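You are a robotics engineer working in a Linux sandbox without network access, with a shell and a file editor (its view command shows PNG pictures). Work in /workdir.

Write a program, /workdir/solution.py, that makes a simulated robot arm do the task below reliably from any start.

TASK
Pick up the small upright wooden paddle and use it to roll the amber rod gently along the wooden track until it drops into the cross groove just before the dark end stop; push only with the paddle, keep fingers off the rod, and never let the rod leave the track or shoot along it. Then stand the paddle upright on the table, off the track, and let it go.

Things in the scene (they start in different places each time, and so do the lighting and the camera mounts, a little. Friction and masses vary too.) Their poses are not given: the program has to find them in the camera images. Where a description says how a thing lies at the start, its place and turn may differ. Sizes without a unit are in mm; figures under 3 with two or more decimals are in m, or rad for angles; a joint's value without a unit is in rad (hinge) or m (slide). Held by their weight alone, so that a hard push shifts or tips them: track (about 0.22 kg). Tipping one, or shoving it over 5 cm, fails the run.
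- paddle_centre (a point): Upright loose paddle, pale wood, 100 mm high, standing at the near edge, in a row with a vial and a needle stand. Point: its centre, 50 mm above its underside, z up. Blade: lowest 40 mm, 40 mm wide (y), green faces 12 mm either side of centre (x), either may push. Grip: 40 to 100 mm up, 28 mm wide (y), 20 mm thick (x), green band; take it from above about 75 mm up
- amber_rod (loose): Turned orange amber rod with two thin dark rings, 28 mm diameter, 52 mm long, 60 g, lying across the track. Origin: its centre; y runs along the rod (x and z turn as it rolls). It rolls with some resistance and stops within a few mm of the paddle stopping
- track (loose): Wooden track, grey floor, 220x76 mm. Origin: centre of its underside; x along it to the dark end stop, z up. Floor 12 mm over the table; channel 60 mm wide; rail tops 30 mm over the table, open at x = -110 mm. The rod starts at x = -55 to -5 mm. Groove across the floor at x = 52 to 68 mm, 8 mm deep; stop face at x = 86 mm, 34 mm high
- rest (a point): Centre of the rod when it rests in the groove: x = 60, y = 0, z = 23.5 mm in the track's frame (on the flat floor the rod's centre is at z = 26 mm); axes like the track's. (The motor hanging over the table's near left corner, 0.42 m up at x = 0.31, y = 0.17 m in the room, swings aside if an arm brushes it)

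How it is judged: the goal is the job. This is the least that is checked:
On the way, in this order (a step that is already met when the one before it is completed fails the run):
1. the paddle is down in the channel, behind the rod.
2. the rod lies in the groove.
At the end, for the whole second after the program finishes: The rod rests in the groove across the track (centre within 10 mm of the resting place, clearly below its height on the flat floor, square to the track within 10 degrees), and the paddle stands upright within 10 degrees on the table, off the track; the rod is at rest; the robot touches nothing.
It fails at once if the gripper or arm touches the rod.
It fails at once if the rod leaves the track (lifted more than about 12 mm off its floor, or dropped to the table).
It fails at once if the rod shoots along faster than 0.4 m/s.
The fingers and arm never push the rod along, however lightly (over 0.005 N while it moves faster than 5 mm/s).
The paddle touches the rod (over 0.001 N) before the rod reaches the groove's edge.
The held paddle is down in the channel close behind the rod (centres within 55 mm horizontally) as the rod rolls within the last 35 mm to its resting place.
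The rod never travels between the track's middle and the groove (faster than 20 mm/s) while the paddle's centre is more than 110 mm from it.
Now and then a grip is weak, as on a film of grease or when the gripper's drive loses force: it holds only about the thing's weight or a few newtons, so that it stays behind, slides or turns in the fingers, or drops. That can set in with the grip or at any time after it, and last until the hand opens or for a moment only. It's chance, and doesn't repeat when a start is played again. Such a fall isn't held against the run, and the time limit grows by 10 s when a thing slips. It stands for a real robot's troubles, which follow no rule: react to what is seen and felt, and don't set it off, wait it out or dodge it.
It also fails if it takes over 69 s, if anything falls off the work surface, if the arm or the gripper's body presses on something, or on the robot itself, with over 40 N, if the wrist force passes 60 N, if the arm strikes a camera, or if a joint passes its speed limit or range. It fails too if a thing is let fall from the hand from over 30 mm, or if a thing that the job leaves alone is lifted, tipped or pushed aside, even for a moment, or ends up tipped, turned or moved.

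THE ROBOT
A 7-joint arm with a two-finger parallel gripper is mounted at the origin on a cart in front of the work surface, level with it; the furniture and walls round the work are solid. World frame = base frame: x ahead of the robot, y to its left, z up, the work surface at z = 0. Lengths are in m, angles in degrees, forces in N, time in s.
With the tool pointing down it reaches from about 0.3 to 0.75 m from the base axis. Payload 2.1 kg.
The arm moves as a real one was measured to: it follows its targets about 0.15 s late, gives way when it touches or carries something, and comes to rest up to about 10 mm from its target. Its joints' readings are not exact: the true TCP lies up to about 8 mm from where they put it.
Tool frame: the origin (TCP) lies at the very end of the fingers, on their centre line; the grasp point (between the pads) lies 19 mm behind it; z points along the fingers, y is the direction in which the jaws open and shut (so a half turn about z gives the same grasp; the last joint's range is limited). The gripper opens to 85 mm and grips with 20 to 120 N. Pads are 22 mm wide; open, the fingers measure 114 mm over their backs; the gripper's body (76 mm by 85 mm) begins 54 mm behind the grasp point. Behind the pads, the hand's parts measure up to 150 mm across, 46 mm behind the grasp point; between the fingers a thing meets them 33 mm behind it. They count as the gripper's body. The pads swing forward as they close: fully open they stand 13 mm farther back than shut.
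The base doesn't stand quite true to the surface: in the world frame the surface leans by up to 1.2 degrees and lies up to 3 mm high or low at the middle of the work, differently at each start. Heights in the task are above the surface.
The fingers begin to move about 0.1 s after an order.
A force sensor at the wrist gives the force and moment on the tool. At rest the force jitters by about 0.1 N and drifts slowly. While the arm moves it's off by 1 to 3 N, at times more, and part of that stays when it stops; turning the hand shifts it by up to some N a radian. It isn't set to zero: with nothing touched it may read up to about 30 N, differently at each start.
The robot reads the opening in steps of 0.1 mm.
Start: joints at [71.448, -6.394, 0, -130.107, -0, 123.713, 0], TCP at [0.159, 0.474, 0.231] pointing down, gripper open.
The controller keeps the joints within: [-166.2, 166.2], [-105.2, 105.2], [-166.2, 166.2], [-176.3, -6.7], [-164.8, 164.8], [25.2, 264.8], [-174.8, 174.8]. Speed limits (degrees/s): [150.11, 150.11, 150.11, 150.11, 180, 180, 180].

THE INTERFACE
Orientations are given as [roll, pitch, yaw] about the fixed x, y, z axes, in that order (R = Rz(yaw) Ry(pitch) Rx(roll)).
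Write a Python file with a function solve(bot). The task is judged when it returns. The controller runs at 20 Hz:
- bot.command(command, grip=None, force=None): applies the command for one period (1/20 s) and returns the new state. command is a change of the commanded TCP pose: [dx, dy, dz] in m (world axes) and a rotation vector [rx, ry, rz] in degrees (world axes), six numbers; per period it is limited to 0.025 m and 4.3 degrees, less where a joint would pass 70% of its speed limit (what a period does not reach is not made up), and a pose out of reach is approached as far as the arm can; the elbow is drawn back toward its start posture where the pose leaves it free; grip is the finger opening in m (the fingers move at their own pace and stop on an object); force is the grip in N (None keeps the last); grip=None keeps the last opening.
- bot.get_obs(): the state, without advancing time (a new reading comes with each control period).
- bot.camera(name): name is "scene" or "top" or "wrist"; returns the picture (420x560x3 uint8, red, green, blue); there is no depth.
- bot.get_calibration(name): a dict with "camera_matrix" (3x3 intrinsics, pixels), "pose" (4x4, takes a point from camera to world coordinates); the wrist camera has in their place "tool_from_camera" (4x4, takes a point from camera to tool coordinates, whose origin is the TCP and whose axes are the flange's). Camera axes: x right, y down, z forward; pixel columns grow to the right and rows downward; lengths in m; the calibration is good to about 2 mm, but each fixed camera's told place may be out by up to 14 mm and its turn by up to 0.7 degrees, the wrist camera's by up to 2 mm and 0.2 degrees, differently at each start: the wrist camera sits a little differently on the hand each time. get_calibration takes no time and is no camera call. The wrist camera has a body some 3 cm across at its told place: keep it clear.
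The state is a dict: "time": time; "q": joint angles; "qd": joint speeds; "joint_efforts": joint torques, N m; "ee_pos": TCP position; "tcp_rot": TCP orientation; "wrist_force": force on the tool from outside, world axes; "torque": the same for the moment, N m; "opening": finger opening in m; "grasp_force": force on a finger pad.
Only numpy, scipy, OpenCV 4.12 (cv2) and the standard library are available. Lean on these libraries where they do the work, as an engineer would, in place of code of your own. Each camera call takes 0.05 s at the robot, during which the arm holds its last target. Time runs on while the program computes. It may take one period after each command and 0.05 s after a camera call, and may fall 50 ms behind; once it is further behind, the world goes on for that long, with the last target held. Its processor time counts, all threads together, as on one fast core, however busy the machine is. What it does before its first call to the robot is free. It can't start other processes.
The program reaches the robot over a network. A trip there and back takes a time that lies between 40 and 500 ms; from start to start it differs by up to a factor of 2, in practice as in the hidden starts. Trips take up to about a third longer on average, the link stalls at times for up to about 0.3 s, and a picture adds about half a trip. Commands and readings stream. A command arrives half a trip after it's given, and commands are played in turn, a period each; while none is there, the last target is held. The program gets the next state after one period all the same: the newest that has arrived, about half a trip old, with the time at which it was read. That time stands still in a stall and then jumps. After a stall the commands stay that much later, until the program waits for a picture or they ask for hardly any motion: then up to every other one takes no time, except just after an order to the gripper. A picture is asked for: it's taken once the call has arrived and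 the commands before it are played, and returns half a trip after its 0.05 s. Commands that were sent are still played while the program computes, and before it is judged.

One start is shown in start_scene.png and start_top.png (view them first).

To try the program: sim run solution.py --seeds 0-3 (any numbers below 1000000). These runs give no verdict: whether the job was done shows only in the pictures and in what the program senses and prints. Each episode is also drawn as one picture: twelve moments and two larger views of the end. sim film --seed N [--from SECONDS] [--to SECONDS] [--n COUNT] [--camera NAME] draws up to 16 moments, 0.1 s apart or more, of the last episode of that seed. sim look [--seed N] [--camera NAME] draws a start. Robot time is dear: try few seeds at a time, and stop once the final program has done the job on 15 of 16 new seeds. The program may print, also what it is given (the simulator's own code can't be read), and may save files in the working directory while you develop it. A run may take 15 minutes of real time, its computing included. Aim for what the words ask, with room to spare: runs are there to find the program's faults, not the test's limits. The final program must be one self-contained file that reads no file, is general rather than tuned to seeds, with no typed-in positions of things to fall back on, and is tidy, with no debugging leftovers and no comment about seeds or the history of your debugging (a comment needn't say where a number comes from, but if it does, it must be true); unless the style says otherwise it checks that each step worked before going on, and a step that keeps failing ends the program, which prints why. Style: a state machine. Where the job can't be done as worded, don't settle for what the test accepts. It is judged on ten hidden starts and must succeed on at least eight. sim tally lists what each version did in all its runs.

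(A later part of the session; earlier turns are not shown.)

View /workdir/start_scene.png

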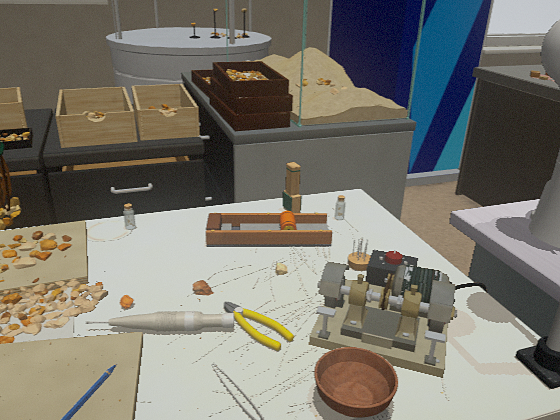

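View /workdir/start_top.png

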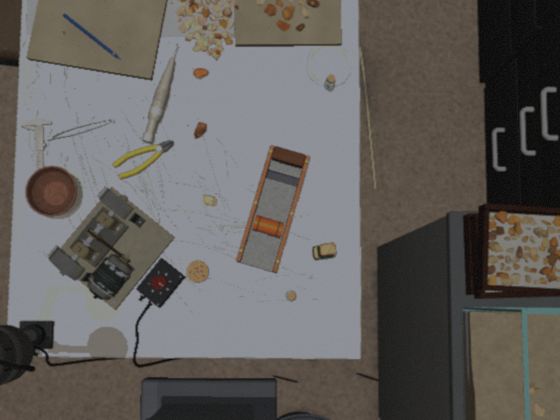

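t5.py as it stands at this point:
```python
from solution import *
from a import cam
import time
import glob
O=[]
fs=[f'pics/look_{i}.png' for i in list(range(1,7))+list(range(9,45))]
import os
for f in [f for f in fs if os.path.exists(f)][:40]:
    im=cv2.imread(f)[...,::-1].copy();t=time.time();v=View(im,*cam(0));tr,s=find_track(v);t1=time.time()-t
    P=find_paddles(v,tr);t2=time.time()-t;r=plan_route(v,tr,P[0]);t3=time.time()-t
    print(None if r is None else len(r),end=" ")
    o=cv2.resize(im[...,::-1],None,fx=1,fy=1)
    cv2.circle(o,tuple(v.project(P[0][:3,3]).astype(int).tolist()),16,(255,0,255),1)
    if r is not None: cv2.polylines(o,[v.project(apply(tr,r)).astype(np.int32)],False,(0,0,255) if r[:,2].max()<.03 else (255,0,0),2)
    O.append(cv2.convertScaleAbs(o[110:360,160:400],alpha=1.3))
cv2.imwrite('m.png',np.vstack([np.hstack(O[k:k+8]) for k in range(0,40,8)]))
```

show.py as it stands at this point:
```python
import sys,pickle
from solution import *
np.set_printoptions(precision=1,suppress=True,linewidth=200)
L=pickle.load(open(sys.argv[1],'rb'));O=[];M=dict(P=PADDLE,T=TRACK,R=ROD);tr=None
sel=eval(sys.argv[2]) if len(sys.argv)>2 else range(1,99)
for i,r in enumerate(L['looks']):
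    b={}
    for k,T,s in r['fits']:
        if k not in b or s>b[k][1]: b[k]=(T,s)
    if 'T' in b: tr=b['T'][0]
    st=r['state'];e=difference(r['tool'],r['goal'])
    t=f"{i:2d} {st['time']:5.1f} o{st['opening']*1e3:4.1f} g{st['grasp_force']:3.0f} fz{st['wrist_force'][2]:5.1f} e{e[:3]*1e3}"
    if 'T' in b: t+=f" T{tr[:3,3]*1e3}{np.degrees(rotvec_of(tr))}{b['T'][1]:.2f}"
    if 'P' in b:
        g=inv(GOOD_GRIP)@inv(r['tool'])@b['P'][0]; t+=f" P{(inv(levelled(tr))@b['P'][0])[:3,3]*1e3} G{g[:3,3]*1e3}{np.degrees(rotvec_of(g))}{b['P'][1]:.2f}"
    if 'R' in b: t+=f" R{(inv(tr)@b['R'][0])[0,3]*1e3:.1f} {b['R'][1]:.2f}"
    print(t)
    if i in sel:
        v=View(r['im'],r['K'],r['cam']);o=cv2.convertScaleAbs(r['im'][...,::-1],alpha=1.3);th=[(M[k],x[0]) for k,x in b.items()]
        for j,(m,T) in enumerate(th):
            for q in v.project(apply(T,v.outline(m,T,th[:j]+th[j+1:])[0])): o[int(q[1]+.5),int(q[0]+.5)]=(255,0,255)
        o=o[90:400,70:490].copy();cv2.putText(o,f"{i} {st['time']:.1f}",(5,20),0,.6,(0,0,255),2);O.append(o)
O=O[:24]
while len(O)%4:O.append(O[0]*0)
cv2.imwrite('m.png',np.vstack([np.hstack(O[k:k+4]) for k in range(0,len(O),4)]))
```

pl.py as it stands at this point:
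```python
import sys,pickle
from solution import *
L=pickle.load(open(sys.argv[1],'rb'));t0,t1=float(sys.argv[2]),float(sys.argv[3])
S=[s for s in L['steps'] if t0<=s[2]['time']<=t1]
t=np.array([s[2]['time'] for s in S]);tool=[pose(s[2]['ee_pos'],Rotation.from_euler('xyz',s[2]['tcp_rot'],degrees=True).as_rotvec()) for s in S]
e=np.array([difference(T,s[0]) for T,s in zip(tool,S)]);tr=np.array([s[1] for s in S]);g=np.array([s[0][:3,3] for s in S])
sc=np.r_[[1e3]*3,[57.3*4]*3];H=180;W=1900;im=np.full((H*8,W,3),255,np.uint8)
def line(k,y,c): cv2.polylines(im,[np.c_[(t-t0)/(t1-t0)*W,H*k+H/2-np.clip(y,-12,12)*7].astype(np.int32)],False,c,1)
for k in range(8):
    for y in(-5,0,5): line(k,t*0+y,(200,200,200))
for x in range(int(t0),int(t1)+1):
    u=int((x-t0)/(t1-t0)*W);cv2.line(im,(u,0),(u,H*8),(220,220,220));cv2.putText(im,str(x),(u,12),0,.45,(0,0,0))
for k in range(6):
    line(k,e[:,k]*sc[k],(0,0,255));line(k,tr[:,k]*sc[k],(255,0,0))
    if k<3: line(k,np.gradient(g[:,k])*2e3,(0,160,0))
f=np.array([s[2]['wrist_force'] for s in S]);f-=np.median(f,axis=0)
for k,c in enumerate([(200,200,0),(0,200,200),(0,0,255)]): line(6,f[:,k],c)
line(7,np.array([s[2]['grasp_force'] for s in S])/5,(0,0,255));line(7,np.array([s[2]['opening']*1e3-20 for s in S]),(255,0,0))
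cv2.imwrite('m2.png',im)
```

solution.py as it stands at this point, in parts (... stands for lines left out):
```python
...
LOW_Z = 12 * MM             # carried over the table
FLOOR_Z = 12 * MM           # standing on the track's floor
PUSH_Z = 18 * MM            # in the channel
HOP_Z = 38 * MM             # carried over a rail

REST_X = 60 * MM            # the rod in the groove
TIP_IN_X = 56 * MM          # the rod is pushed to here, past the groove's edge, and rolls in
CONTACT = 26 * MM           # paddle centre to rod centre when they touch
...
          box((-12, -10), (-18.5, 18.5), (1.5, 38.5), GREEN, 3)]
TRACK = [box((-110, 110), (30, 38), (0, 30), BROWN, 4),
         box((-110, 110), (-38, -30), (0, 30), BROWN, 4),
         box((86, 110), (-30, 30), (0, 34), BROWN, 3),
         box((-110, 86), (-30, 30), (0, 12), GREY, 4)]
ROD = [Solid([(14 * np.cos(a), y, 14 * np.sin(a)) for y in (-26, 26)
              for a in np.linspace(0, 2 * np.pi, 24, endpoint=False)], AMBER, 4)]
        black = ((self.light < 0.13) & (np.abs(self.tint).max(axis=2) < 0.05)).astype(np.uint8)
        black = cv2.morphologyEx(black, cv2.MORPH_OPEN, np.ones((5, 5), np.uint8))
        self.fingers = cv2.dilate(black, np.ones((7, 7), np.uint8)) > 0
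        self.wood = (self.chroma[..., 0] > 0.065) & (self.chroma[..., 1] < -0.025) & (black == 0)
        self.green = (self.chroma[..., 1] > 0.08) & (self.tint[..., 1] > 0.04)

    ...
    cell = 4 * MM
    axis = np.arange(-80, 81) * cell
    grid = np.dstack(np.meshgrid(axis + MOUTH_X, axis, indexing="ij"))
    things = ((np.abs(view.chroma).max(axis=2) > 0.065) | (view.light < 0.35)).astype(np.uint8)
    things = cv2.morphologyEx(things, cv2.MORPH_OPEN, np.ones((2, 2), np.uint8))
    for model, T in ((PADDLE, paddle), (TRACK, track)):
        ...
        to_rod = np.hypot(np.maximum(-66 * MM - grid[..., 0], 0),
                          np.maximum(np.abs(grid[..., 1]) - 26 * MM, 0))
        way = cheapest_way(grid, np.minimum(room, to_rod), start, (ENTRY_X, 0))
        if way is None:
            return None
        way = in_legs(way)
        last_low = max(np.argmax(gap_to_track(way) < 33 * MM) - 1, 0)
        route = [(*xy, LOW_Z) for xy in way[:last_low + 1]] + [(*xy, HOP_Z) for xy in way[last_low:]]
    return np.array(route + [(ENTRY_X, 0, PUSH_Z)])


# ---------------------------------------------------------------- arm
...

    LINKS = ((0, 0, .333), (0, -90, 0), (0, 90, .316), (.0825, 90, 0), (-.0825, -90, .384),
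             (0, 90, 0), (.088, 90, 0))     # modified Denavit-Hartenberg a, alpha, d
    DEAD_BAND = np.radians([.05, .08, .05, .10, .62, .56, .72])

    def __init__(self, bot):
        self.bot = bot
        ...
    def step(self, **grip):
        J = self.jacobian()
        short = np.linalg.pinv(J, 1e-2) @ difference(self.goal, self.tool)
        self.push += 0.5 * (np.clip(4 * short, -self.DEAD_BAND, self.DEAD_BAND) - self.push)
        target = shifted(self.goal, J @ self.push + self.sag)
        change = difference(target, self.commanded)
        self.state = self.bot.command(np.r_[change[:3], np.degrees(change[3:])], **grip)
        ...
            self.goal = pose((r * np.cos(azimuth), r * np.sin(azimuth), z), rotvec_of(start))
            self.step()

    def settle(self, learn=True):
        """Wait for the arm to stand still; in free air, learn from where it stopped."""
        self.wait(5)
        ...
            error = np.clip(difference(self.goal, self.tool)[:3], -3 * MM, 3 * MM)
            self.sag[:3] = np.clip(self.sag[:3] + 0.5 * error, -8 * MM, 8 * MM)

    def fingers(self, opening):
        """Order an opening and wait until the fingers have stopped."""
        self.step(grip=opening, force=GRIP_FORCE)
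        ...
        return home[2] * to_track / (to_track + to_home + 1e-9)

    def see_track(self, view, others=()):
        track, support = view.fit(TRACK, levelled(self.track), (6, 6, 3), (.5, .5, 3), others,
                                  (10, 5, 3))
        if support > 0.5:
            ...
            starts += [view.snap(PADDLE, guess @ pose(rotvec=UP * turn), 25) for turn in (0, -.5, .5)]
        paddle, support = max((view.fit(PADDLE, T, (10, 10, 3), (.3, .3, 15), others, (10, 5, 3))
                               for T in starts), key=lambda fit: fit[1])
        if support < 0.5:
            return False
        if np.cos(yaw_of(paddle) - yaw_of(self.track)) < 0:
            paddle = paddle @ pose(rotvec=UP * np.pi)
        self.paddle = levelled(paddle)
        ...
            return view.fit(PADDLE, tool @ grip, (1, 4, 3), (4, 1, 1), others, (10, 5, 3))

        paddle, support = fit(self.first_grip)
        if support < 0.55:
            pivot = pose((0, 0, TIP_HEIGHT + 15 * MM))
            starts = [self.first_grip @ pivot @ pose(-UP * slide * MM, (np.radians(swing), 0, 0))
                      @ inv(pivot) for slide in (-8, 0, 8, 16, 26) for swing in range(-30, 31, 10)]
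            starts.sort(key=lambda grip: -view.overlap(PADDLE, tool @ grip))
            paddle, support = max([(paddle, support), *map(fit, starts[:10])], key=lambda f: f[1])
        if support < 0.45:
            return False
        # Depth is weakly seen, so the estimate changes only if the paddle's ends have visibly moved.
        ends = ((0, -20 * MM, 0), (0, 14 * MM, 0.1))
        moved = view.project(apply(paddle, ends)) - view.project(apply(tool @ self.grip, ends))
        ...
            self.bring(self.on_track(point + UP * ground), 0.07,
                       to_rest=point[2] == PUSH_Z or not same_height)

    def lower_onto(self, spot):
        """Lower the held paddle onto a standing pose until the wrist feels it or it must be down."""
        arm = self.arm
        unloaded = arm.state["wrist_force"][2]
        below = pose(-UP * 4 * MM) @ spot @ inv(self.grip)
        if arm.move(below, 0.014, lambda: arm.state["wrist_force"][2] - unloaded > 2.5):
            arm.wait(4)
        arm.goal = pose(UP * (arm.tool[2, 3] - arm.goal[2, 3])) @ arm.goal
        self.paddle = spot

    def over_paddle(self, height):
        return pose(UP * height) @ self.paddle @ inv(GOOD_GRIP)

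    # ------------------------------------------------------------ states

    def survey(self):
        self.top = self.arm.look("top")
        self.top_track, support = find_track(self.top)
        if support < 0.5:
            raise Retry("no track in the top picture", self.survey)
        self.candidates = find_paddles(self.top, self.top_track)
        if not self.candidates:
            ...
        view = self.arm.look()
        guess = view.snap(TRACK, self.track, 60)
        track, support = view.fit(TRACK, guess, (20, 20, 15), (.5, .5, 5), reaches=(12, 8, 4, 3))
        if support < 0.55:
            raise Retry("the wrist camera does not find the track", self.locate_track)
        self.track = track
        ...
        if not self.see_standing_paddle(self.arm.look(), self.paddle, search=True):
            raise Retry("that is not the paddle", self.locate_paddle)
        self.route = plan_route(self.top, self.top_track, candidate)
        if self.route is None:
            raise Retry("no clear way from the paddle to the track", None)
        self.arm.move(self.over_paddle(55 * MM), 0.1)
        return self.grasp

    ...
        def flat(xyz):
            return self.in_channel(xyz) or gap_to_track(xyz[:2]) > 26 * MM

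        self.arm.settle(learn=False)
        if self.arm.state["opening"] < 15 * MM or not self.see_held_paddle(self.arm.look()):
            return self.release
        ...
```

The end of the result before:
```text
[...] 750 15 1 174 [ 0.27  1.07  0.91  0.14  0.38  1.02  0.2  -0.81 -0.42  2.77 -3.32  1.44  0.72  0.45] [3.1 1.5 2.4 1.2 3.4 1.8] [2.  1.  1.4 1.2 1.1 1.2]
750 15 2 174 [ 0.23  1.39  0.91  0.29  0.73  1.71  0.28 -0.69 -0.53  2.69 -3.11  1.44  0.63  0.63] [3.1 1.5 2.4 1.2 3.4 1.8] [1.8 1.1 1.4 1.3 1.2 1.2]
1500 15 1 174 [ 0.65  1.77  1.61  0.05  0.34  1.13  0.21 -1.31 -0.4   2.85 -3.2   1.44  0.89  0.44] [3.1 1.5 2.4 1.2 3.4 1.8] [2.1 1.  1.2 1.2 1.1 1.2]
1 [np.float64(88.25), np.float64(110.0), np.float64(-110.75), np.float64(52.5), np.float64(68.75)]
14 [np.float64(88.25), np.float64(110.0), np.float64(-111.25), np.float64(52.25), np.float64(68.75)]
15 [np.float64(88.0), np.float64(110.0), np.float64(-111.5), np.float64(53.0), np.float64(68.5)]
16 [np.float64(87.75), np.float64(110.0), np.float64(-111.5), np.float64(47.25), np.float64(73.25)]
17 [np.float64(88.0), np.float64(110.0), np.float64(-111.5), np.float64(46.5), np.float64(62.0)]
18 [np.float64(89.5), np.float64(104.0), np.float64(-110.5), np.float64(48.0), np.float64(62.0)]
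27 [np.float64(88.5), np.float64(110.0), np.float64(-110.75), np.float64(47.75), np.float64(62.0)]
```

```bash
cd /workdir; cat > ed.py <<'E'
s=open('solution.py').read()
def between(a,b,new):
    global s
    i=s.index(a);j=s.index(b,i);s=s[:i]+new+s[j:]
def rep(a,b):
    global s
    assert s.count(a)==1,(a,s.count(a));s=s.replace(a,b)
def save(): open('solution.py','w').write(s)
E
python3 - <<'E'
from ed import *
rep("box((86, 110), (-30, 30), (0, 34), BROWN, 3)","box((87.5, 109.5), (-30, 30), (0, 34), BROWN, 4)")
rep("box((-110, 86), (-30, 30)","box((-110, 87.5), (-30, 30)")
rep("(self.chroma[..., 0] > 0.065) & (self.chroma[..., 1] < -0.025)","(self.chroma[..., 0] > 0.08) & (self.chroma[..., 1] < -0.033)")
rep("max(axis=2) > 0.065) | (view.light < 0.35)","max(axis=2) > 0.075) | (view.light < 0.33)")
rep("(6, 6, 3), (.5, .5, 3), others","(2, 4, 3), (.5, .5, 2), others")
rep("    DEAD_BAND = np.radians([.05, .08, .05, .10, .62, .56, .72])\n","""    FRICTION = np.array([.45, .9, .6, .55, .35, .75, .2])               # N m
    FULL_PUSH_AT = np.radians([.06, .08, .06, .08, .15, .17, .2])
    JOINT_STIFFNESS = np.diag([40., 30, 50, 25, 35, 25, 10])            # N m / rad
    TOOL_STIFFNESS = np.diag([750., 750, 750, 15, 15, 15])              # N / m, N m / rad
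""")
rep("""np.clip(4 * short, -self.DEAD_BAND, self.DEAD_BAND) - self.push)
        target = shifted(self.goal, J @ self.push + self.sag)""","""self.FRICTION * np.clip(short / self.FULL_PUSH_AT, -1, 1) - self.push)
        stiffness = self.JOINT_STIFFNESS + J.T @ self.TOOL_STIFFNESS @ J
        target = shifted(self.goal, J @ np.linalg.solve(stiffness, self.push) + self.sag)""")
between("    def settle(","    def fingers(",'''    def halt(self):
        """Wait for the arm to stand still."""
        self.wait(5)
        for _ in range(20):
            before = self.state
            self.step()
            elapsed = self.state["time"] - before["time"]
            if np.linalg.norm(self.state["ee_pos"] - before["ee_pos"]) < 4 * MM * elapsed:
                break

    def settle(self, tolerance=3.5 * MM):
        """Come to rest at the goal, in free air, learning the sag from where the arm stops."""
        for _ in range(3):
            self.halt()
            error = difference(self.goal, self.tool)
            self.sag = np.clip(self.sag + 0.5 * error * (1, 1, 1, .5, .5, .5), -self.MAX_SAG, self.MAX_SAG)
            if np.linalg.norm(error[:3]) < tolerance:
                break

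''')
rep("    TOOL_STIFFNESS = np.diag([750., 750, 750, 15, 15, 15])              # N / m, N m / rad\n","    TOOL_STIFFNESS = np.diag([750., 750, 750, 15, 15, 15])              # N / m, N m / rad\n    MAX_SAG = np.r_[[10 * MM] * 3, [np.radians(1.5)] * 3]\n")
rep("self.arm.settle(learn=False)","self.arm.halt()")
between("    def lower_onto","    def over_paddle",'''    def lower_onto(self, spot):
        """Lower the held paddle onto a standing pose until the wrist feels it or it must be down."""
        arm = self.arm
        unloaded, standing = arm.state["wrist_force"][2], spot @ inv(self.grip)

        def down():
            return (arm.state["wrist_force"][2] > unloaded + 2.5
                    or arm.state["ee_pos"][2] < standing[2, 3] - 3 * MM)

        while not down() and arm.goal[2, 3] > standing[2, 3] - 16 * MM:
            arm.goal = pose(-UP * 0.014 * PERIOD) @ arm.goal
            arm.step()
        arm.goal = pose(UP * max(arm.tool[2, 3] - arm.goal[2, 3] - MM, 0)) @ arm.goal
        self.paddle = spot

''')
rep("""        if way is None:
            return None
        way = in_legs(way)
        last_low = max(np.argmax(gap_to_track(way) < 33 * MM) - 1, 0)
        route = [(*xy, LOW_Z) for xy in way[:last_low + 1]] + [(*xy, HOP_Z) for xy in way[last_low:]]
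""","""        if way is None:
            route = [(*start, LOW_Z), (*start, HIGH_Z), (ENTRY_X, 0, HIGH_Z)]
        else:
            way = in_legs(way)
            rise = max(np.argmax(gap_to_track(way) < 33 * MM) - 1, 0)
            route = [(*xy, LOW_Z) for xy in way[:rise + 1]] + [(*xy, HOP_Z) for xy in way[rise:]]
""")
rep("""through the open end if that is near, else over a rail.\"\"\"""","""through the open end if that is near, else over a rail, else over
    everything.\"\"\"""")
rep("# carried over a rail\n","# carried over a rail\nHIGH_Z = 80 * MM            # carried over the vial and the needle stand\n")
rep("""        if self.route is None:
            raise Retry("no clear way from the paddle to the track", None)
""","")
rep("        if support < 0.55:\n            pivot","        if support < 0.5:\n            pivot")
rep("        if support < 0.45:\n            return False\n        # Depth","        if support < 0.42:\n            return False\n        # Depth")
rep("        if support < 0.5:\n            return False\n        if np.cos","        if support < 0.47:\n            return False\n        if np.cos")
save()
E
sed -i 's/^    print(None.*/    print(len(P),round(r[:,2].max()*1e3),end="; ")/' t5.py; python3 t5.py; cp m.png m3.png
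cat solution.py rec.py > dev.py; sim run dev.py --seeds 2-4 | tee out.txt; for f in $(grep -o 'd/r_.*pkl' out.txt); do python3 show.py $f; done;  python3 pl.py $f 5 36
```

View /workdir/m3.png

View /workdir/m2.png

```text
3 18; 3 18; 2 18; 3 18; 5 18; 5 18; 2 18; 4 18; 2 18; 4 18; 2 18; 3 18; 4 38; 2 18; 3 18; 2 18; 4 38; 3 18; 2 18; 2 38; 4 18; 2 18; 4 38; 3 18; 4 18; 2 18; 3 18; 5 18; 2 38; 2 38; 2 38; 4 18; 4 38; 3 38; 2 38; 3 18; 4 18; 4 18; 4 38; 4 38; seed 2: ran (47.08 s, 1.29 s of it while the program computed)
  peaks (forces smoothed over 0.04 s; joint_speed as a share of its limit): {'wrist_N': 4.13, 'joint_speed': 0.55}
  printed:
      0.0 s  survey
      0.2 s  swing_in
      4.7 s  locate_track
      6.5 s  locate_paddle
      9.3 s  grasp
     12.9 s  carry_in
     14.3 s  carry_in failed: weak grip: 49 N, paddle moved 27 mm and 11 deg
     14.3 s  stand_down
     16.4 s  release
     17.3 s  grasp
     20.7 s  carry_in
     26.6 s  push
     27.3 s    paddle at -95.8 mm, rod at -8.9 mm
     28.8 s    paddle at -41.2 mm, rod at -11.1 mm
     31.1 s    paddle at 3.6 mm, rod at 35.6 mm
     32.9 s    paddle at 30.2 mm, rod at 59.7 mm
     32.9 s  carry_back
     39.7 s  put_down
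     41.3 s  release
     42.1 s  verify
     45.7 s    rod at 59.5 mm
     45.7 s  done: the rod is in the groove and the paddle stands on the table
    d/r_5209.pkl
seed 3: ran (49.67 s, 0.89 s of it while the program computed)
  peaks (forces smoothed over 0.04 s; joint_speed as a share of its limit): {'wrist_N': 3.72, 'joint_speed': 0.63}
  printed:
      0.0 s  survey
      0.1 s  swing_in
      4.7 s  locate_track
      6.5 s  locate_paddle
      9.6 s  grasp
     12.6 s  carry_in
     22.4 s  push
     23.2 s    paddle at -94.7 mm, rod at -43.2 mm
     24.5 s    paddle at -75.9 mm, rod at -46.1 mm
     26.7 s    paddle at -31.8 mm, rod at -2.4 mm
     28.8 s    paddle at 13.3 mm, rod at 44.4 mm
     30.2 s    paddle at 30.3 mm, rod at 59.3 mm
     30.2 s  carry_back
     40.3 s  put_down
     43.2 s  release
     44.1 s  verify
     48.3 s    rod at 59.1 mm
     48.3 s  done: the rod is in the groove and the paddle stands on the table
    d/r_21619.pkl
seed 4: ran (40.4 s, 0.67 s of it while the program computed)
  peaks (forces smoothed over 0.04 s; joint_speed as a share of its limit): {'wrist_N': 6.67, 'joint_speed': 0.52}
  printed:
      0.0 s  survey
      0.1 s  swing_in
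      4.7 s  locate_track
      6.8 s  locate_paddle
      8.9 s  grasp
     11.9 s  carry_in
     17.6 s  push
     18.4 s    paddle at -93.7 mm, rod at -42.4 mm
     19.5 s    paddle at -74.5 mm, rod at -44.0 mm
     21.7 s    paddle at -30.2 mm, rod at 0.2 mm
     23.8 s    paddle at 14.9 mm, rod at 45.8 mm
     25.0 s    paddle at 30.0 mm, rod at 59.8 mm
     25.0 s  carry_back
     32.0 s  put_down
     34.1 s  release
     35.3 s  verify
     39.0 s    rod at 59.7 mm
     39.0 s  done: the rod is in the groove and the paddle stands on the table
    d/r_19209.pkl
seed 2 drawn, picture: /workdir/pics/film_7_2.png
seed 3 drawn, picture: /workdir/pics/film_7_3.png
seed 4 drawn, picture: /workdir/pics/film_7_4.png
3 run
 0   0.2 o85.4 g  0 fz-10.5 e[ 0. -0.  0.] T[ 588.  -188.4   -0.5][  0.    0.  -22.5]0.93 P[-164.2  -12.5    0. ] G[ 452.7 -492.2 -174.9][  0.   -0.  171.5]0.52
 1   6.5 o70.0 g  0 fz-10.6 e[-1.4  1.8 -1.8] T[ 581.4 -193.9   -1.6][  0.4  -0.1 -23.1]0.97
 2   8.9 o70.0 g  0 fz-10.5 e[-1.3 -0.3 -0. ] P[-162.   -14.    -0.6] G[  4.   -0.4 -75.6][ 0.1 -0.3 -1.5]0.69
 3  11.4 o70.0 g  0 fz-10.4 e[-0.2 -2.3 -0.7] P[-162.   -10.7   -0.1] G[-1.3  5.9  1.3][ 0.4 -0.1  0.3]0.68
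 4  12.2 o70.0 g  0 fz-10.6 e[ 0.4 -1.8 -0.2] P[-162.2  -11.2    0. ] G[-1.4  1.1  0.4][ 0.3  0.1 -0. ]0.64
 5  13.8 o19.6 g 49 fz-12.1 e[ 2.9 -0.3  0.3] P[-159.7  -10.2   13.9] G[-0.8  1.   2. ][ 1.3  0.  -0.4]0.52
 6  14.3 o19.6 g 49 fz-12.1 e[ 1.9  0.2 -1.5] P[-163.1   -1.8  -14.6] G[ -0.9  10.6 -24.7][11.2  0.1 -0.6]0.56
 7  15.0 o19.6 g 49 fz-12.0 e[ 1.8 -0.2 -1.6] P[-163.1   -2.2  -14.7] G[ -0.8  10.6 -24.8][11.2 -0.1 -0.5]0.52
 8  17.3 o70.0 g  0 fz-10.5 e[-2.3  1.3 -0.5] P[-169.9  -11.3   -0.5] G[ -4.1  -0.1 -22.1][10.8 -0.9  2.1]0.66
 9  19.2 o70.0 g  0 fz-10.5 e[-2.2 -0.4  0.4] P[-170.    -9.    -0.8] G[ 2.1  3.5 -0.7][ 0.  -0.5  1.6]0.71
10  20.0 o70.0 g  0 fz-10.5 e[-1.4  0.7  0.3] P[-170.2   -9.3   -0.6] G[ 1.6 -0.5 -0.1][-0.  -0.4  0.3]0.65
11  22.5 o19.4 g 53 fz-12.0 e[ 1.5 -0.3 -0.7] P[-169.9   -8.8   10.5] G[-1.4 -0.3 -0.2][ 2.3 -0.1 -1.1]0.59
12  23.0 o19.4 g 54 fz-11.9 e[-0.6  2.1  2.9] P[-165.6  -10.1   15. ] G[-1.3 -0.4 -0.1][ 2.3 -0.1 -0.9]0.62
13  24.1 o19.4 g 54 fz-11.8 e[-0.5  3.2  0.4] P[-155.9    3.2   12.6] G[-1.3 -0.4 -0. ][ 2.4 -0.1 -0.9]0.65
14  25.2 o19.4 g 54 fz-12.0 e[-0.5  2.2  0.2] T[ 582.4 -193.2   -0.5][  0.5  -0.1 -22.8]0.89 P[-144.1    1.8   17.3] G[-1.4 -0.4 -0.1][ 2.4 -0.1 -1. ]0.62
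15  26.6 o19.4 g 54 fz-12.0 e[ 0.6  0.4 -0.3] T[ 581.8 -192.8   -0.3][  0.6  -0.2 -22.8]0.87 P[-96.    0.3  17.7] G[-1.4 -0.5  0.1][ 2.4 -0.1 -1. ]0.65
16  27.3 o19.4 g 54 fz-11.9 e[ 0.2  0.3 -0.6] T[ 581.7 -192.7   -0.2][  0.6  -0.2 -22.8]0.87 P[-95.8   0.3  17.7] G[-1.4 -0.5  0. ][ 2.4 -0.1 -1. ]0.64 R-8.9 1.00
17  28.8 o19.4 g 54 fz-11.9 e[-0.7 -1.5  0.9] T[ 583.  -192.9   -0.3][  0.6  -0.2 -22.8]0.91 P[-41.2  -2.3  19.6] G[-1.4 -0.5  0.4][ 2.6 -0.1 -0.9]0.68 R-11.1 1.00
18  31.1 o19.4 g 54 fz-12.0 e[-1.3 -1.4  1. ] T[ 582.8 -192.4   -0.9][  0.6  -0.2 -22.9]0.91 P[ 3.9 -2.7 19.8] G[-1.2 -0.3 -0.1][ 2.4  0.  -0.6]0.60 R35.6 1.00
19  32.9 o19.4 g 54 fz-12.0 e[-0.9 -0.8  0.5] T[ 582.3 -191.9   -1. ][  0.5  -0.2 -23. ]0.93 P[30.3 -1.7 19.2] G[-1.3 -0.5  0.3][ 2.5  0.  -1. ]0.72 R59.7 1.00
20  34.1 o19.4 g 54 fz-11.9 e[-1.7  1.  -2. ] T[ 582.9 -192.6   -0.5][  0.5  -0.2 -22.9]0.91 P[-15.4   0.5  15.8] G[-1.4 -0.4  0.1][ 2.4 -0.  -0.9]0.67
21  35.3 o19.4 g 54 fz-12.1 e[-0.7  1.  -0.9] T[ 583.  -193.2    0.1][  0.6  -0.2 -22.9]0.91 P[-56.1   1.2  16.5] G[-1.3 -0.4 -0.2][ 2.3 -0.1 -1. ]0.70
22  36.6 o19.4 g 54 fz-12.1 e[-0.7  1.1 -0. ] T[ 581.9 -192.8   -0.2][  0.6  -0.2 -22.9]0.90 P[-96.9   1.5  17.4] G[-1.1 -0.  -1.1][ 2.  -0.1 -0.7]0.56
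23  38.1 o19.4 g 54 fz-12.0 e[-0.8  0.   0.1] T[ 582.2 -193.1   -0.2][  0.5  -0.1 -22.7]0.92 P[-143.4    0.6   18.3] G[-1.4 -0.3 -0. ][ 2.4 -0.1 -1. ]0.62
24  39.1 o19.4 g 54 fz-12.0 e[ 0.7 -0.7 -0.3] T[ 582.5 -192.9   -0.2][  0.4  -0.1 -22.6]0.95 P[-153.2   -0.1   10.8] G[-1.3 -0.3 -0.2][ 2.4 -0.1 -1. ]0.64
25  39.7 o19.4 g 54 fz-12.4 e[ 0.1  0.3 -2.1] P[-164.7  -12.     8.7] G[-1.4 -0.3 -0.1][ 2.4 -0.1 -1. ]0.63
26  40.7 o19.4 g 54 fz-12.0 e[-1.7  0.3  1. ] P[-164.8  -11.4    6.7] G[-1.3 -0.3 -0.1][ 2.4 -0.1 -1. ]0.66
27  42.1 o70.0 g  0 fz-10.5 e[-0.9  0.1  1.2] P[-164.7  -10.9   -1.8] G[-2.2  0.1 -3.9][ 2.3 -0.3 -2.6]0.66
28  45.7 o70.0 g  0 fz-10.6 e[ 0.8 -2.   0.1] T[ 582.2 -194.5   -1.4][  0.5  -0.1 -23.1]0.96 R59.5 1.00
 0   0.1 o85.4 g  0 fz  0.2 e[-0. -0.  0.] T[ 618.5 -216.2   -1.5][ -0.    0.  -27.5]0.94 P[-186.4 -175.3    0. ] G[ 443.8 -651.9 -175.9][   0.     0.  -142.8]0.59
 1   6.5 o70.0 g  0 fz  0.2 e[ 0.   1.1 -1.5] T[ 623.  -209.6    0.8][  0.4  -0.2 -28. ]1.00
 2   9.2 o70.0 g  0 fz  0.1 e[-0.6  2.3  0.6] P[-185.9 -179.9    0.9] G[ -3.4  -7.1 -74.7][-0.5  0.1 -3.9]0.56
 3  11.1 o70.0 g  0 fz  0.0 e[-2.  -2.8 -0.5] P[-185.7 -180.    -0.4] G[ 3.2  2.2 -0.7][ 0.2 -0.5 -2.3]0.67
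 4  11.9 o70.0 g  0 fz  0.2 e[-1.2 -0.9  0.3] P[-186.4 -180.    -1.3] G[ 1.2  1.2 -1.1][ 0.1 -0.4 -1.1]0.68
 5  14.0 o19.4 g 50 fz -1.3 e[ 2.4 -1.  -0.5] P[-184.5 -178.6    8.5] G[-0.2  2.7 -2.8][ 0.2 -0.6 -0.2]0.71
 6  15.3 o19.4 g 50 fz -1.2 e[ 1.2 -2.4 -1.3] P[-184.1 -175.1    7.5] G[-0.1  2.7 -3.1][ 0.1 -0.6 -0.6]0.77
 7  16.0 o19.4 g 50 fz -1.0 e[1.9 2.6 2.8] P[-169.7 -152.5   12.1] G[-0.3  2.6 -2.7][ 0.4 -0.7 -0.2]0.73
 8  16.6 o19.4 g 50 fz -0.9 e[2.3 3.  1.8] P[-153.2 -134.    10.4] G[ 0.   2.9 -3.6][-0.  -0.6 -0.6]0.81
 9  17.6 o19.4 g 50 fz -1.3 e[ 0.1  3.4 -1.4] P[-154.6  -91.1    8.4] G[-0.2  2.6 -2.8][ 0.4 -0.6 -0.7]0.76
10  18.5 o19.4 g 50 fz -1.1 e[1. 3. 1.] P[-151.8  -46.7   10.4] G[ 0.   2.8 -3.5][ 0.  -0.7 -0.7]0.73
11  19.7 o19.4 g 50 fz -1.0 e[0.4 2.1 0.5] T[ 623.5 -207.8    0.3][  0.2  -0.2 -27.6]0.78 P[-150.2   -4.4   10.6] G[ 0.1  2.8 -3.3][-0.1 -0.7 -0.6]0.77
12  20.9 o19.4 g 50 fz -1.1 e[-0.7 -0.3 -0.1] T[ 623.3 -207.1    0.4][  0.4  -0.2 -27.4]0.76 P[-142.2    0.8   16.4] G[-0.1  2.5 -2.5][-0.6 -0.5 -0.7]0.77
13  22.4 o19.4 g 50 fz -1.0 e[ 0.9  0.3 -0.8] T[ 622.  -207.2    1.1][  0.4  -0.3 -27.5]0.75 P[-95.2   3.6  13.2] G[ 0.   3.3 -4.4][-0.2 -0.5 -0.4]0.72
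14  23.2 o19.4 g 50 fz -1.0 e[ 0.4 -0.1 -1.3] T[ 622.1 -206.8    1.5][  0.4  -0.2 -27.4]0.76 P[-94.6   2.2  12.9] G[ 0.   3.2 -4.6][-0.3 -0.5 -0.5]0.73 R-43.2 1.00
15  24.5 o19.4 g 50 fz -1.0 e[ 0.  -0.1  0.4] T[ 622.8 -209.3    4. ][  0.4  -0.4 -27.7]0.75 P[-75.9   3.4  12.8] G[ 0.   3.  -4.2][-0.2 -0.5 -0.4]0.69 R-46.1 1.00
16  26.7 o19.4 g 50 fz -1.1 e[-1.5 -1.8  1.3] T[ 623.9 -208.5    2.3][  0.5  -0.3 -27.6]0.92 P[-31.8  -1.8  17.8] G[ 0.   3.1 -4.2][-0.2 -0.5 -0.5]0.74 R-2.4 1.00
17  28.8 o19.4 g 50 fz -1.2 e[-1.2 -1.4  0.7] T[ 623.8 -207.7    0.9][  0.6  -0.4 -27.8]0.91 P[13.3 -1.  17. ] G[-0.   3.1 -4.2][-0.2 -0.3 -0.7]0.75 R44.4 0.94
18  30.2 o19.4 g 50 fz -0.6 e[-0.9 -1.2  1. ] T[ 623.6 -207.3    0.6][  0.6  -0.4 -27.9]0.93 P[30.3 -0.1 16.1] G[ 0.   3.1 -4.3][-0.2 -0.6 -0.4]0.73 R59.3 1.00
19  31.5 o19.4 g 50 fz  1.6 e[ 0.  -1.   0.1] T[ 624.1 -208.1    1.3][  0.6  -0.5 -27.7]0.87 P[-12.6   1.3  13.9] G[ 0.   3.3 -4.7][-0.4 -0.5 -0.5]0.71
20  32.7 o19.4 g 50 fz  0.3 e[-1.5 -0.3 -1.5] T[ 624.1 -208.9    2.8][  0.5  -0.3 -27.6]0.87 P[-56.4   1.6  11.6] G[-0.   3.2 -4.5][-0.3 -0.5 -0.4]0.71
21  34.0 o19.4 g 50 fz -1.1 e[-1.3 -0.2 -1.4] T[ 622.5 -207.4    1.7][  0.5  -0.3 -27.6]0.82 P[-96.2   0.4  14.6] G[-0.1  3.2 -4.3][-0.2 -0.5 -0.4]0.68
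22  35.3 o19.4 g 50 fz -1.2 e[-1.  -0.1 -0.6] T[ 622.9 -207.2    1. ][  0.4  -0.1 -27.3]0.84 P[-143.4    0.4   17.6] G[-0.2  2.2 -1.7][-1.4 -0.3 -0.8]0.76
23  36.1 o19.4 g 50 fz -1.0 e[-0.2 -1.3 -1.4] T[ 623.7 -206.7    1.1][  0.2  -0.  -27.3]0.76 P[-150.    -9.3    8.4] G[ 0.1  2.8 -3.5][-0.  -0.7 -0.6]0.77
24  37.2 o19.4 g 50 fz -1.0 e[6.1 0.7 0.8] P[-145.7  -47.9   12.4] G[ 0.1  2.9 -3.5][ 0.  -0.7 -0.6]0.77
25  38.1 o19.4 g 50 fz -1.2 e[ 4.6 -0.4  0.7] P[-148.1  -93.9   12.1] G[-0.1  2.8 -3.3][ 0.1 -0.6 -0.6]0.80
26  39.1 o19.4 g 50 fz -0.9 e[ 3.2 -0.5  0.7] P[-150.7 -138.7   11.6] G[-0.   2.8 -3.6][-0.  -0.6 -0.7]0.78
27  39.7 o19.4 g 50 fz -0.8 e[ 0.2  1.2 -0.7] P[-171.  -156.     9.9] G[-0.   2.9 -3.6][-0.1 -0.6 -0.7]0.81
28  40.3 o19.4 g 50 fz -1.2 e[ 0.4  1.5 -0.9] P[-187.2 -173.3    9.8] G[-0.   2.8 -3.2][-0.  -0.6 -0.8]0.79
29  42.2 o19.4 g 50 fz -1.2 e[-0.6  2.7  1.1] P[-190.4 -178.1    7.3] G[-0.3  2.7 -2.7][ 0.3 -0.6 -0.2]0.79
30  44.1 o70.0 g  0 fz  0.3 e[0.3 1.7 1. ] P[-189.4 -181.6   -2. ] G[-2.4  0.8 -1.7][-0.3 -0.7  2.5]0.68
31  48.3 o70.0 g  0 fz  0.2 e[ 2.3 -1.1 -0. ] T[ 623.  -210.4    1.7][  0.3  -0.2 -28.2]0.99 R59.1 0.96
 0   0.1 o85.4 g  0 fz -2.6 e[ 0. -0. -0.] T[ 575.5 -164.4    0.3][ -0.   0. -25.]0.89 P[-205.2   66.1    0. ] G[ 401.6 -383.5 -174.1][   0.    0. -154.]0.61
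 1   6.8 o70.0 g  0 fz -2.7 e[-0.   0.2  0.3] T[ 594.5 -173.3    1.4][  0.   -0.1 -25.1]0.97
 2   8.5 o70.0 g  0 fz -2.5 e[-1.7  0.8  2.1] P[-211.4   67.8    1.7] G[ -5.    3.8 -75.5][-0.1 -0.   2.5]0.63
 3  10.4 o70.0 g  0 fz -2.6 e[-0.2 -3.   0. ] P[-211.8   69.2    1.1] G[ 0.4  5.1 -0.5][ 0.6 -0.4  2.1]0.73
 4  11.2 o70.0 g  0 fz -2.7 e[-0.4 -1.4  0.3] P[-211.9   68.6    2.1] G[0.2 1.3 0.7][ 0.4 -0.2 -0.2]0.72
 5  12.9 o19.4 g 54 fz -4.1 e[3.2 0.8 0. ] P[-208.5   69.1   13.6] G[-0.5 -0.7  0.1][ 1.1 -0.3 -0.4]0.62
 6  13.7 o19.4 g 54 fz -4.0 e[1.3 2.8 0.8] P[-203.1   69.5   14.3] G[-0.4 -0.6 -0.3][ 1.  -0.4 -0.5]0.67
 7  14.8 o19.4 g 54 fz -3.9 e[ 1.4  0.2 -0.2] P[-171.4   34.1   12.3] G[-0.5 -0.4 -0.5][ 1.  -0.3 -0.6]0.62
 8  16.4 o19.4 g 54 fz -4.0 e[ 0.1  0.7 -0.5] T[ 595.3 -172.     1.6][  0.3  -0.1 -24.8]0.83 P[-142.4    0.    16.7] G[-0.5 -0.4 -0.5][ 1.1 -0.3 -0.5]0.56
 9  17.6 o19.4 g 54 fz -4.0 e[ 0.4 -1.7 -0.8] T[ 594.5 -171.3    1.4][  0.3  -0.2 -24.9]0.83 P[-94.7  -1.8  16. ] G[-0.4 -0.3 -1.2][ 0.7 -0.  -0.3]0.72
10  18.4 o19.4 g 54 fz -4.1 e[ 0.3 -1.  -0. ] T[ 594.4 -171.1    1.3][  0.3  -0.1 -24.9]0.82 P[-93.6  -0.8  17. ] G[-0.4 -0.4 -0.9][ 0.9 -0.3 -0.2]0.70 R-42.4 1.00
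11  19.5 o19.4 g 54 fz -4.0 e[-0.4 -0.5 -0.1] T[ 595.  -172.     2.3][  0.2  -0.3 -25. ]0.86 P[-74.3  -0.3  15.8] G[-0.3 -0.3 -0.9][ 0.9 -0.3 -0.3]0.72 R-44.0 1.00
12  21.7 o19.4 g 54 fz -4.0 e[-1.  -0.7  1.1] T[ 595.4 -171.8    1.7][  0.2  -0.1 -24.9]0.88 P[-30.   -1.3  18.6] G[-0.2 -0.3 -1. ][ 0.8 -0.4 -0.3]0.72 R0.2 1.00
13  23.8 o19.4 g 54 fz -4.2 e[-1.  -0.7  0.6] T[ 595.  -171.3    1. ][  0.3  -0.  -24.9]0.90 P[15.  -1.6 18.3] G[-0.3 -0.4 -0.7][ 1.  -0.3 -0.3]0.72 R45.8 1.00
14  25.0 o19.4 g 54 fz -4.1 e[-0.6 -0.6  0.2] T[ 594.8 -171.2    0.9][  0.3  -0.  -25. ]0.89 P[30.1 -0.9 17.2] G[-0.4 -0.4 -1. ][ 0.8 -0.3 -0.4]0.77 R59.8 1.00
15  26.2 o19.4 g 54 fz -2.7 e[-0.9  1.7 -1.1] T[ 595.2 -171.6    1.3][  0.2  -0.  -24.9]0.87 P[-14.5   1.9  15.1] G[-0.3 -0.3 -1.2][ 0.8 -0.3 -0.4]0.74
16  27.3 o19.4 g 54 fz -3.9 e[-1.   1.9 -1.3] T[ 594.9 -171.4    1.4][  0.3  -0.2 -24.9]0.81 P[-56.4   1.7  15.5] G[-0.5 -0.4 -1. ][ 0.8 -0.2 -0.4]0.76
17  28.6 o19.4 g 54 fz -4.0 e[-0.4  1.1 -0.5] T[ 594.3 -171.2    1.4][  0.3  -0.2 -24.9]0.86 P[-97.3   1.6  16.1] G[-0.3 -0.3 -1.1][ 0.7 -0.3 -0.3]0.71
18  29.9 o19.4 g 54 fz -4.2 e[-0.3  1.3 -0.1] T[ 595.3 -171.7    1.4][  0.3  -0.  -24.8]0.89 P[-144.1    2.1   17. ] G[-0.4 -0.4 -0.8][ 0.9 -0.4 -0.5]0.57
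19  31.1 o19.4 g 54 fz -4.3 e[ 0.2  2.2 -0.5] P[-173.5   35.6   12.2] G[-0.5 -0.5 -0.3][ 1.1 -0.3 -0.4]0.55
20  32.0 o19.4 g 54 fz -4.2 e[-0.2  1.5 -0.4] P[-204.    67.5   12.8] G[-0.3 -0.5 -0.4][ 0.9 -0.5 -0.6]0.65
21  33.1 o19.4 g 54 fz -4.4 e[-0.1 -1.6 -0.7] P[-211.    66.8    7.8] G[-0.3 -0.5 -0.4][ 0.9 -0.3 -0.6]0.57
22  35.3 o70.0 g  0 fz -2.8 e[ 0.1 -2.3  1.9] P[-212.8   65.7    2.5] G[-2.7  0.1 -2.3][ 1.1 -0.3 -1.1]0.67
23  39.0 o70.0 g  0 fz -2.7 e[ 1.1 -2.   1.1] T[ 594.4 -173.9    1.4][  0.1  -0.  -25.2]0.98 R59.7 1.00
```

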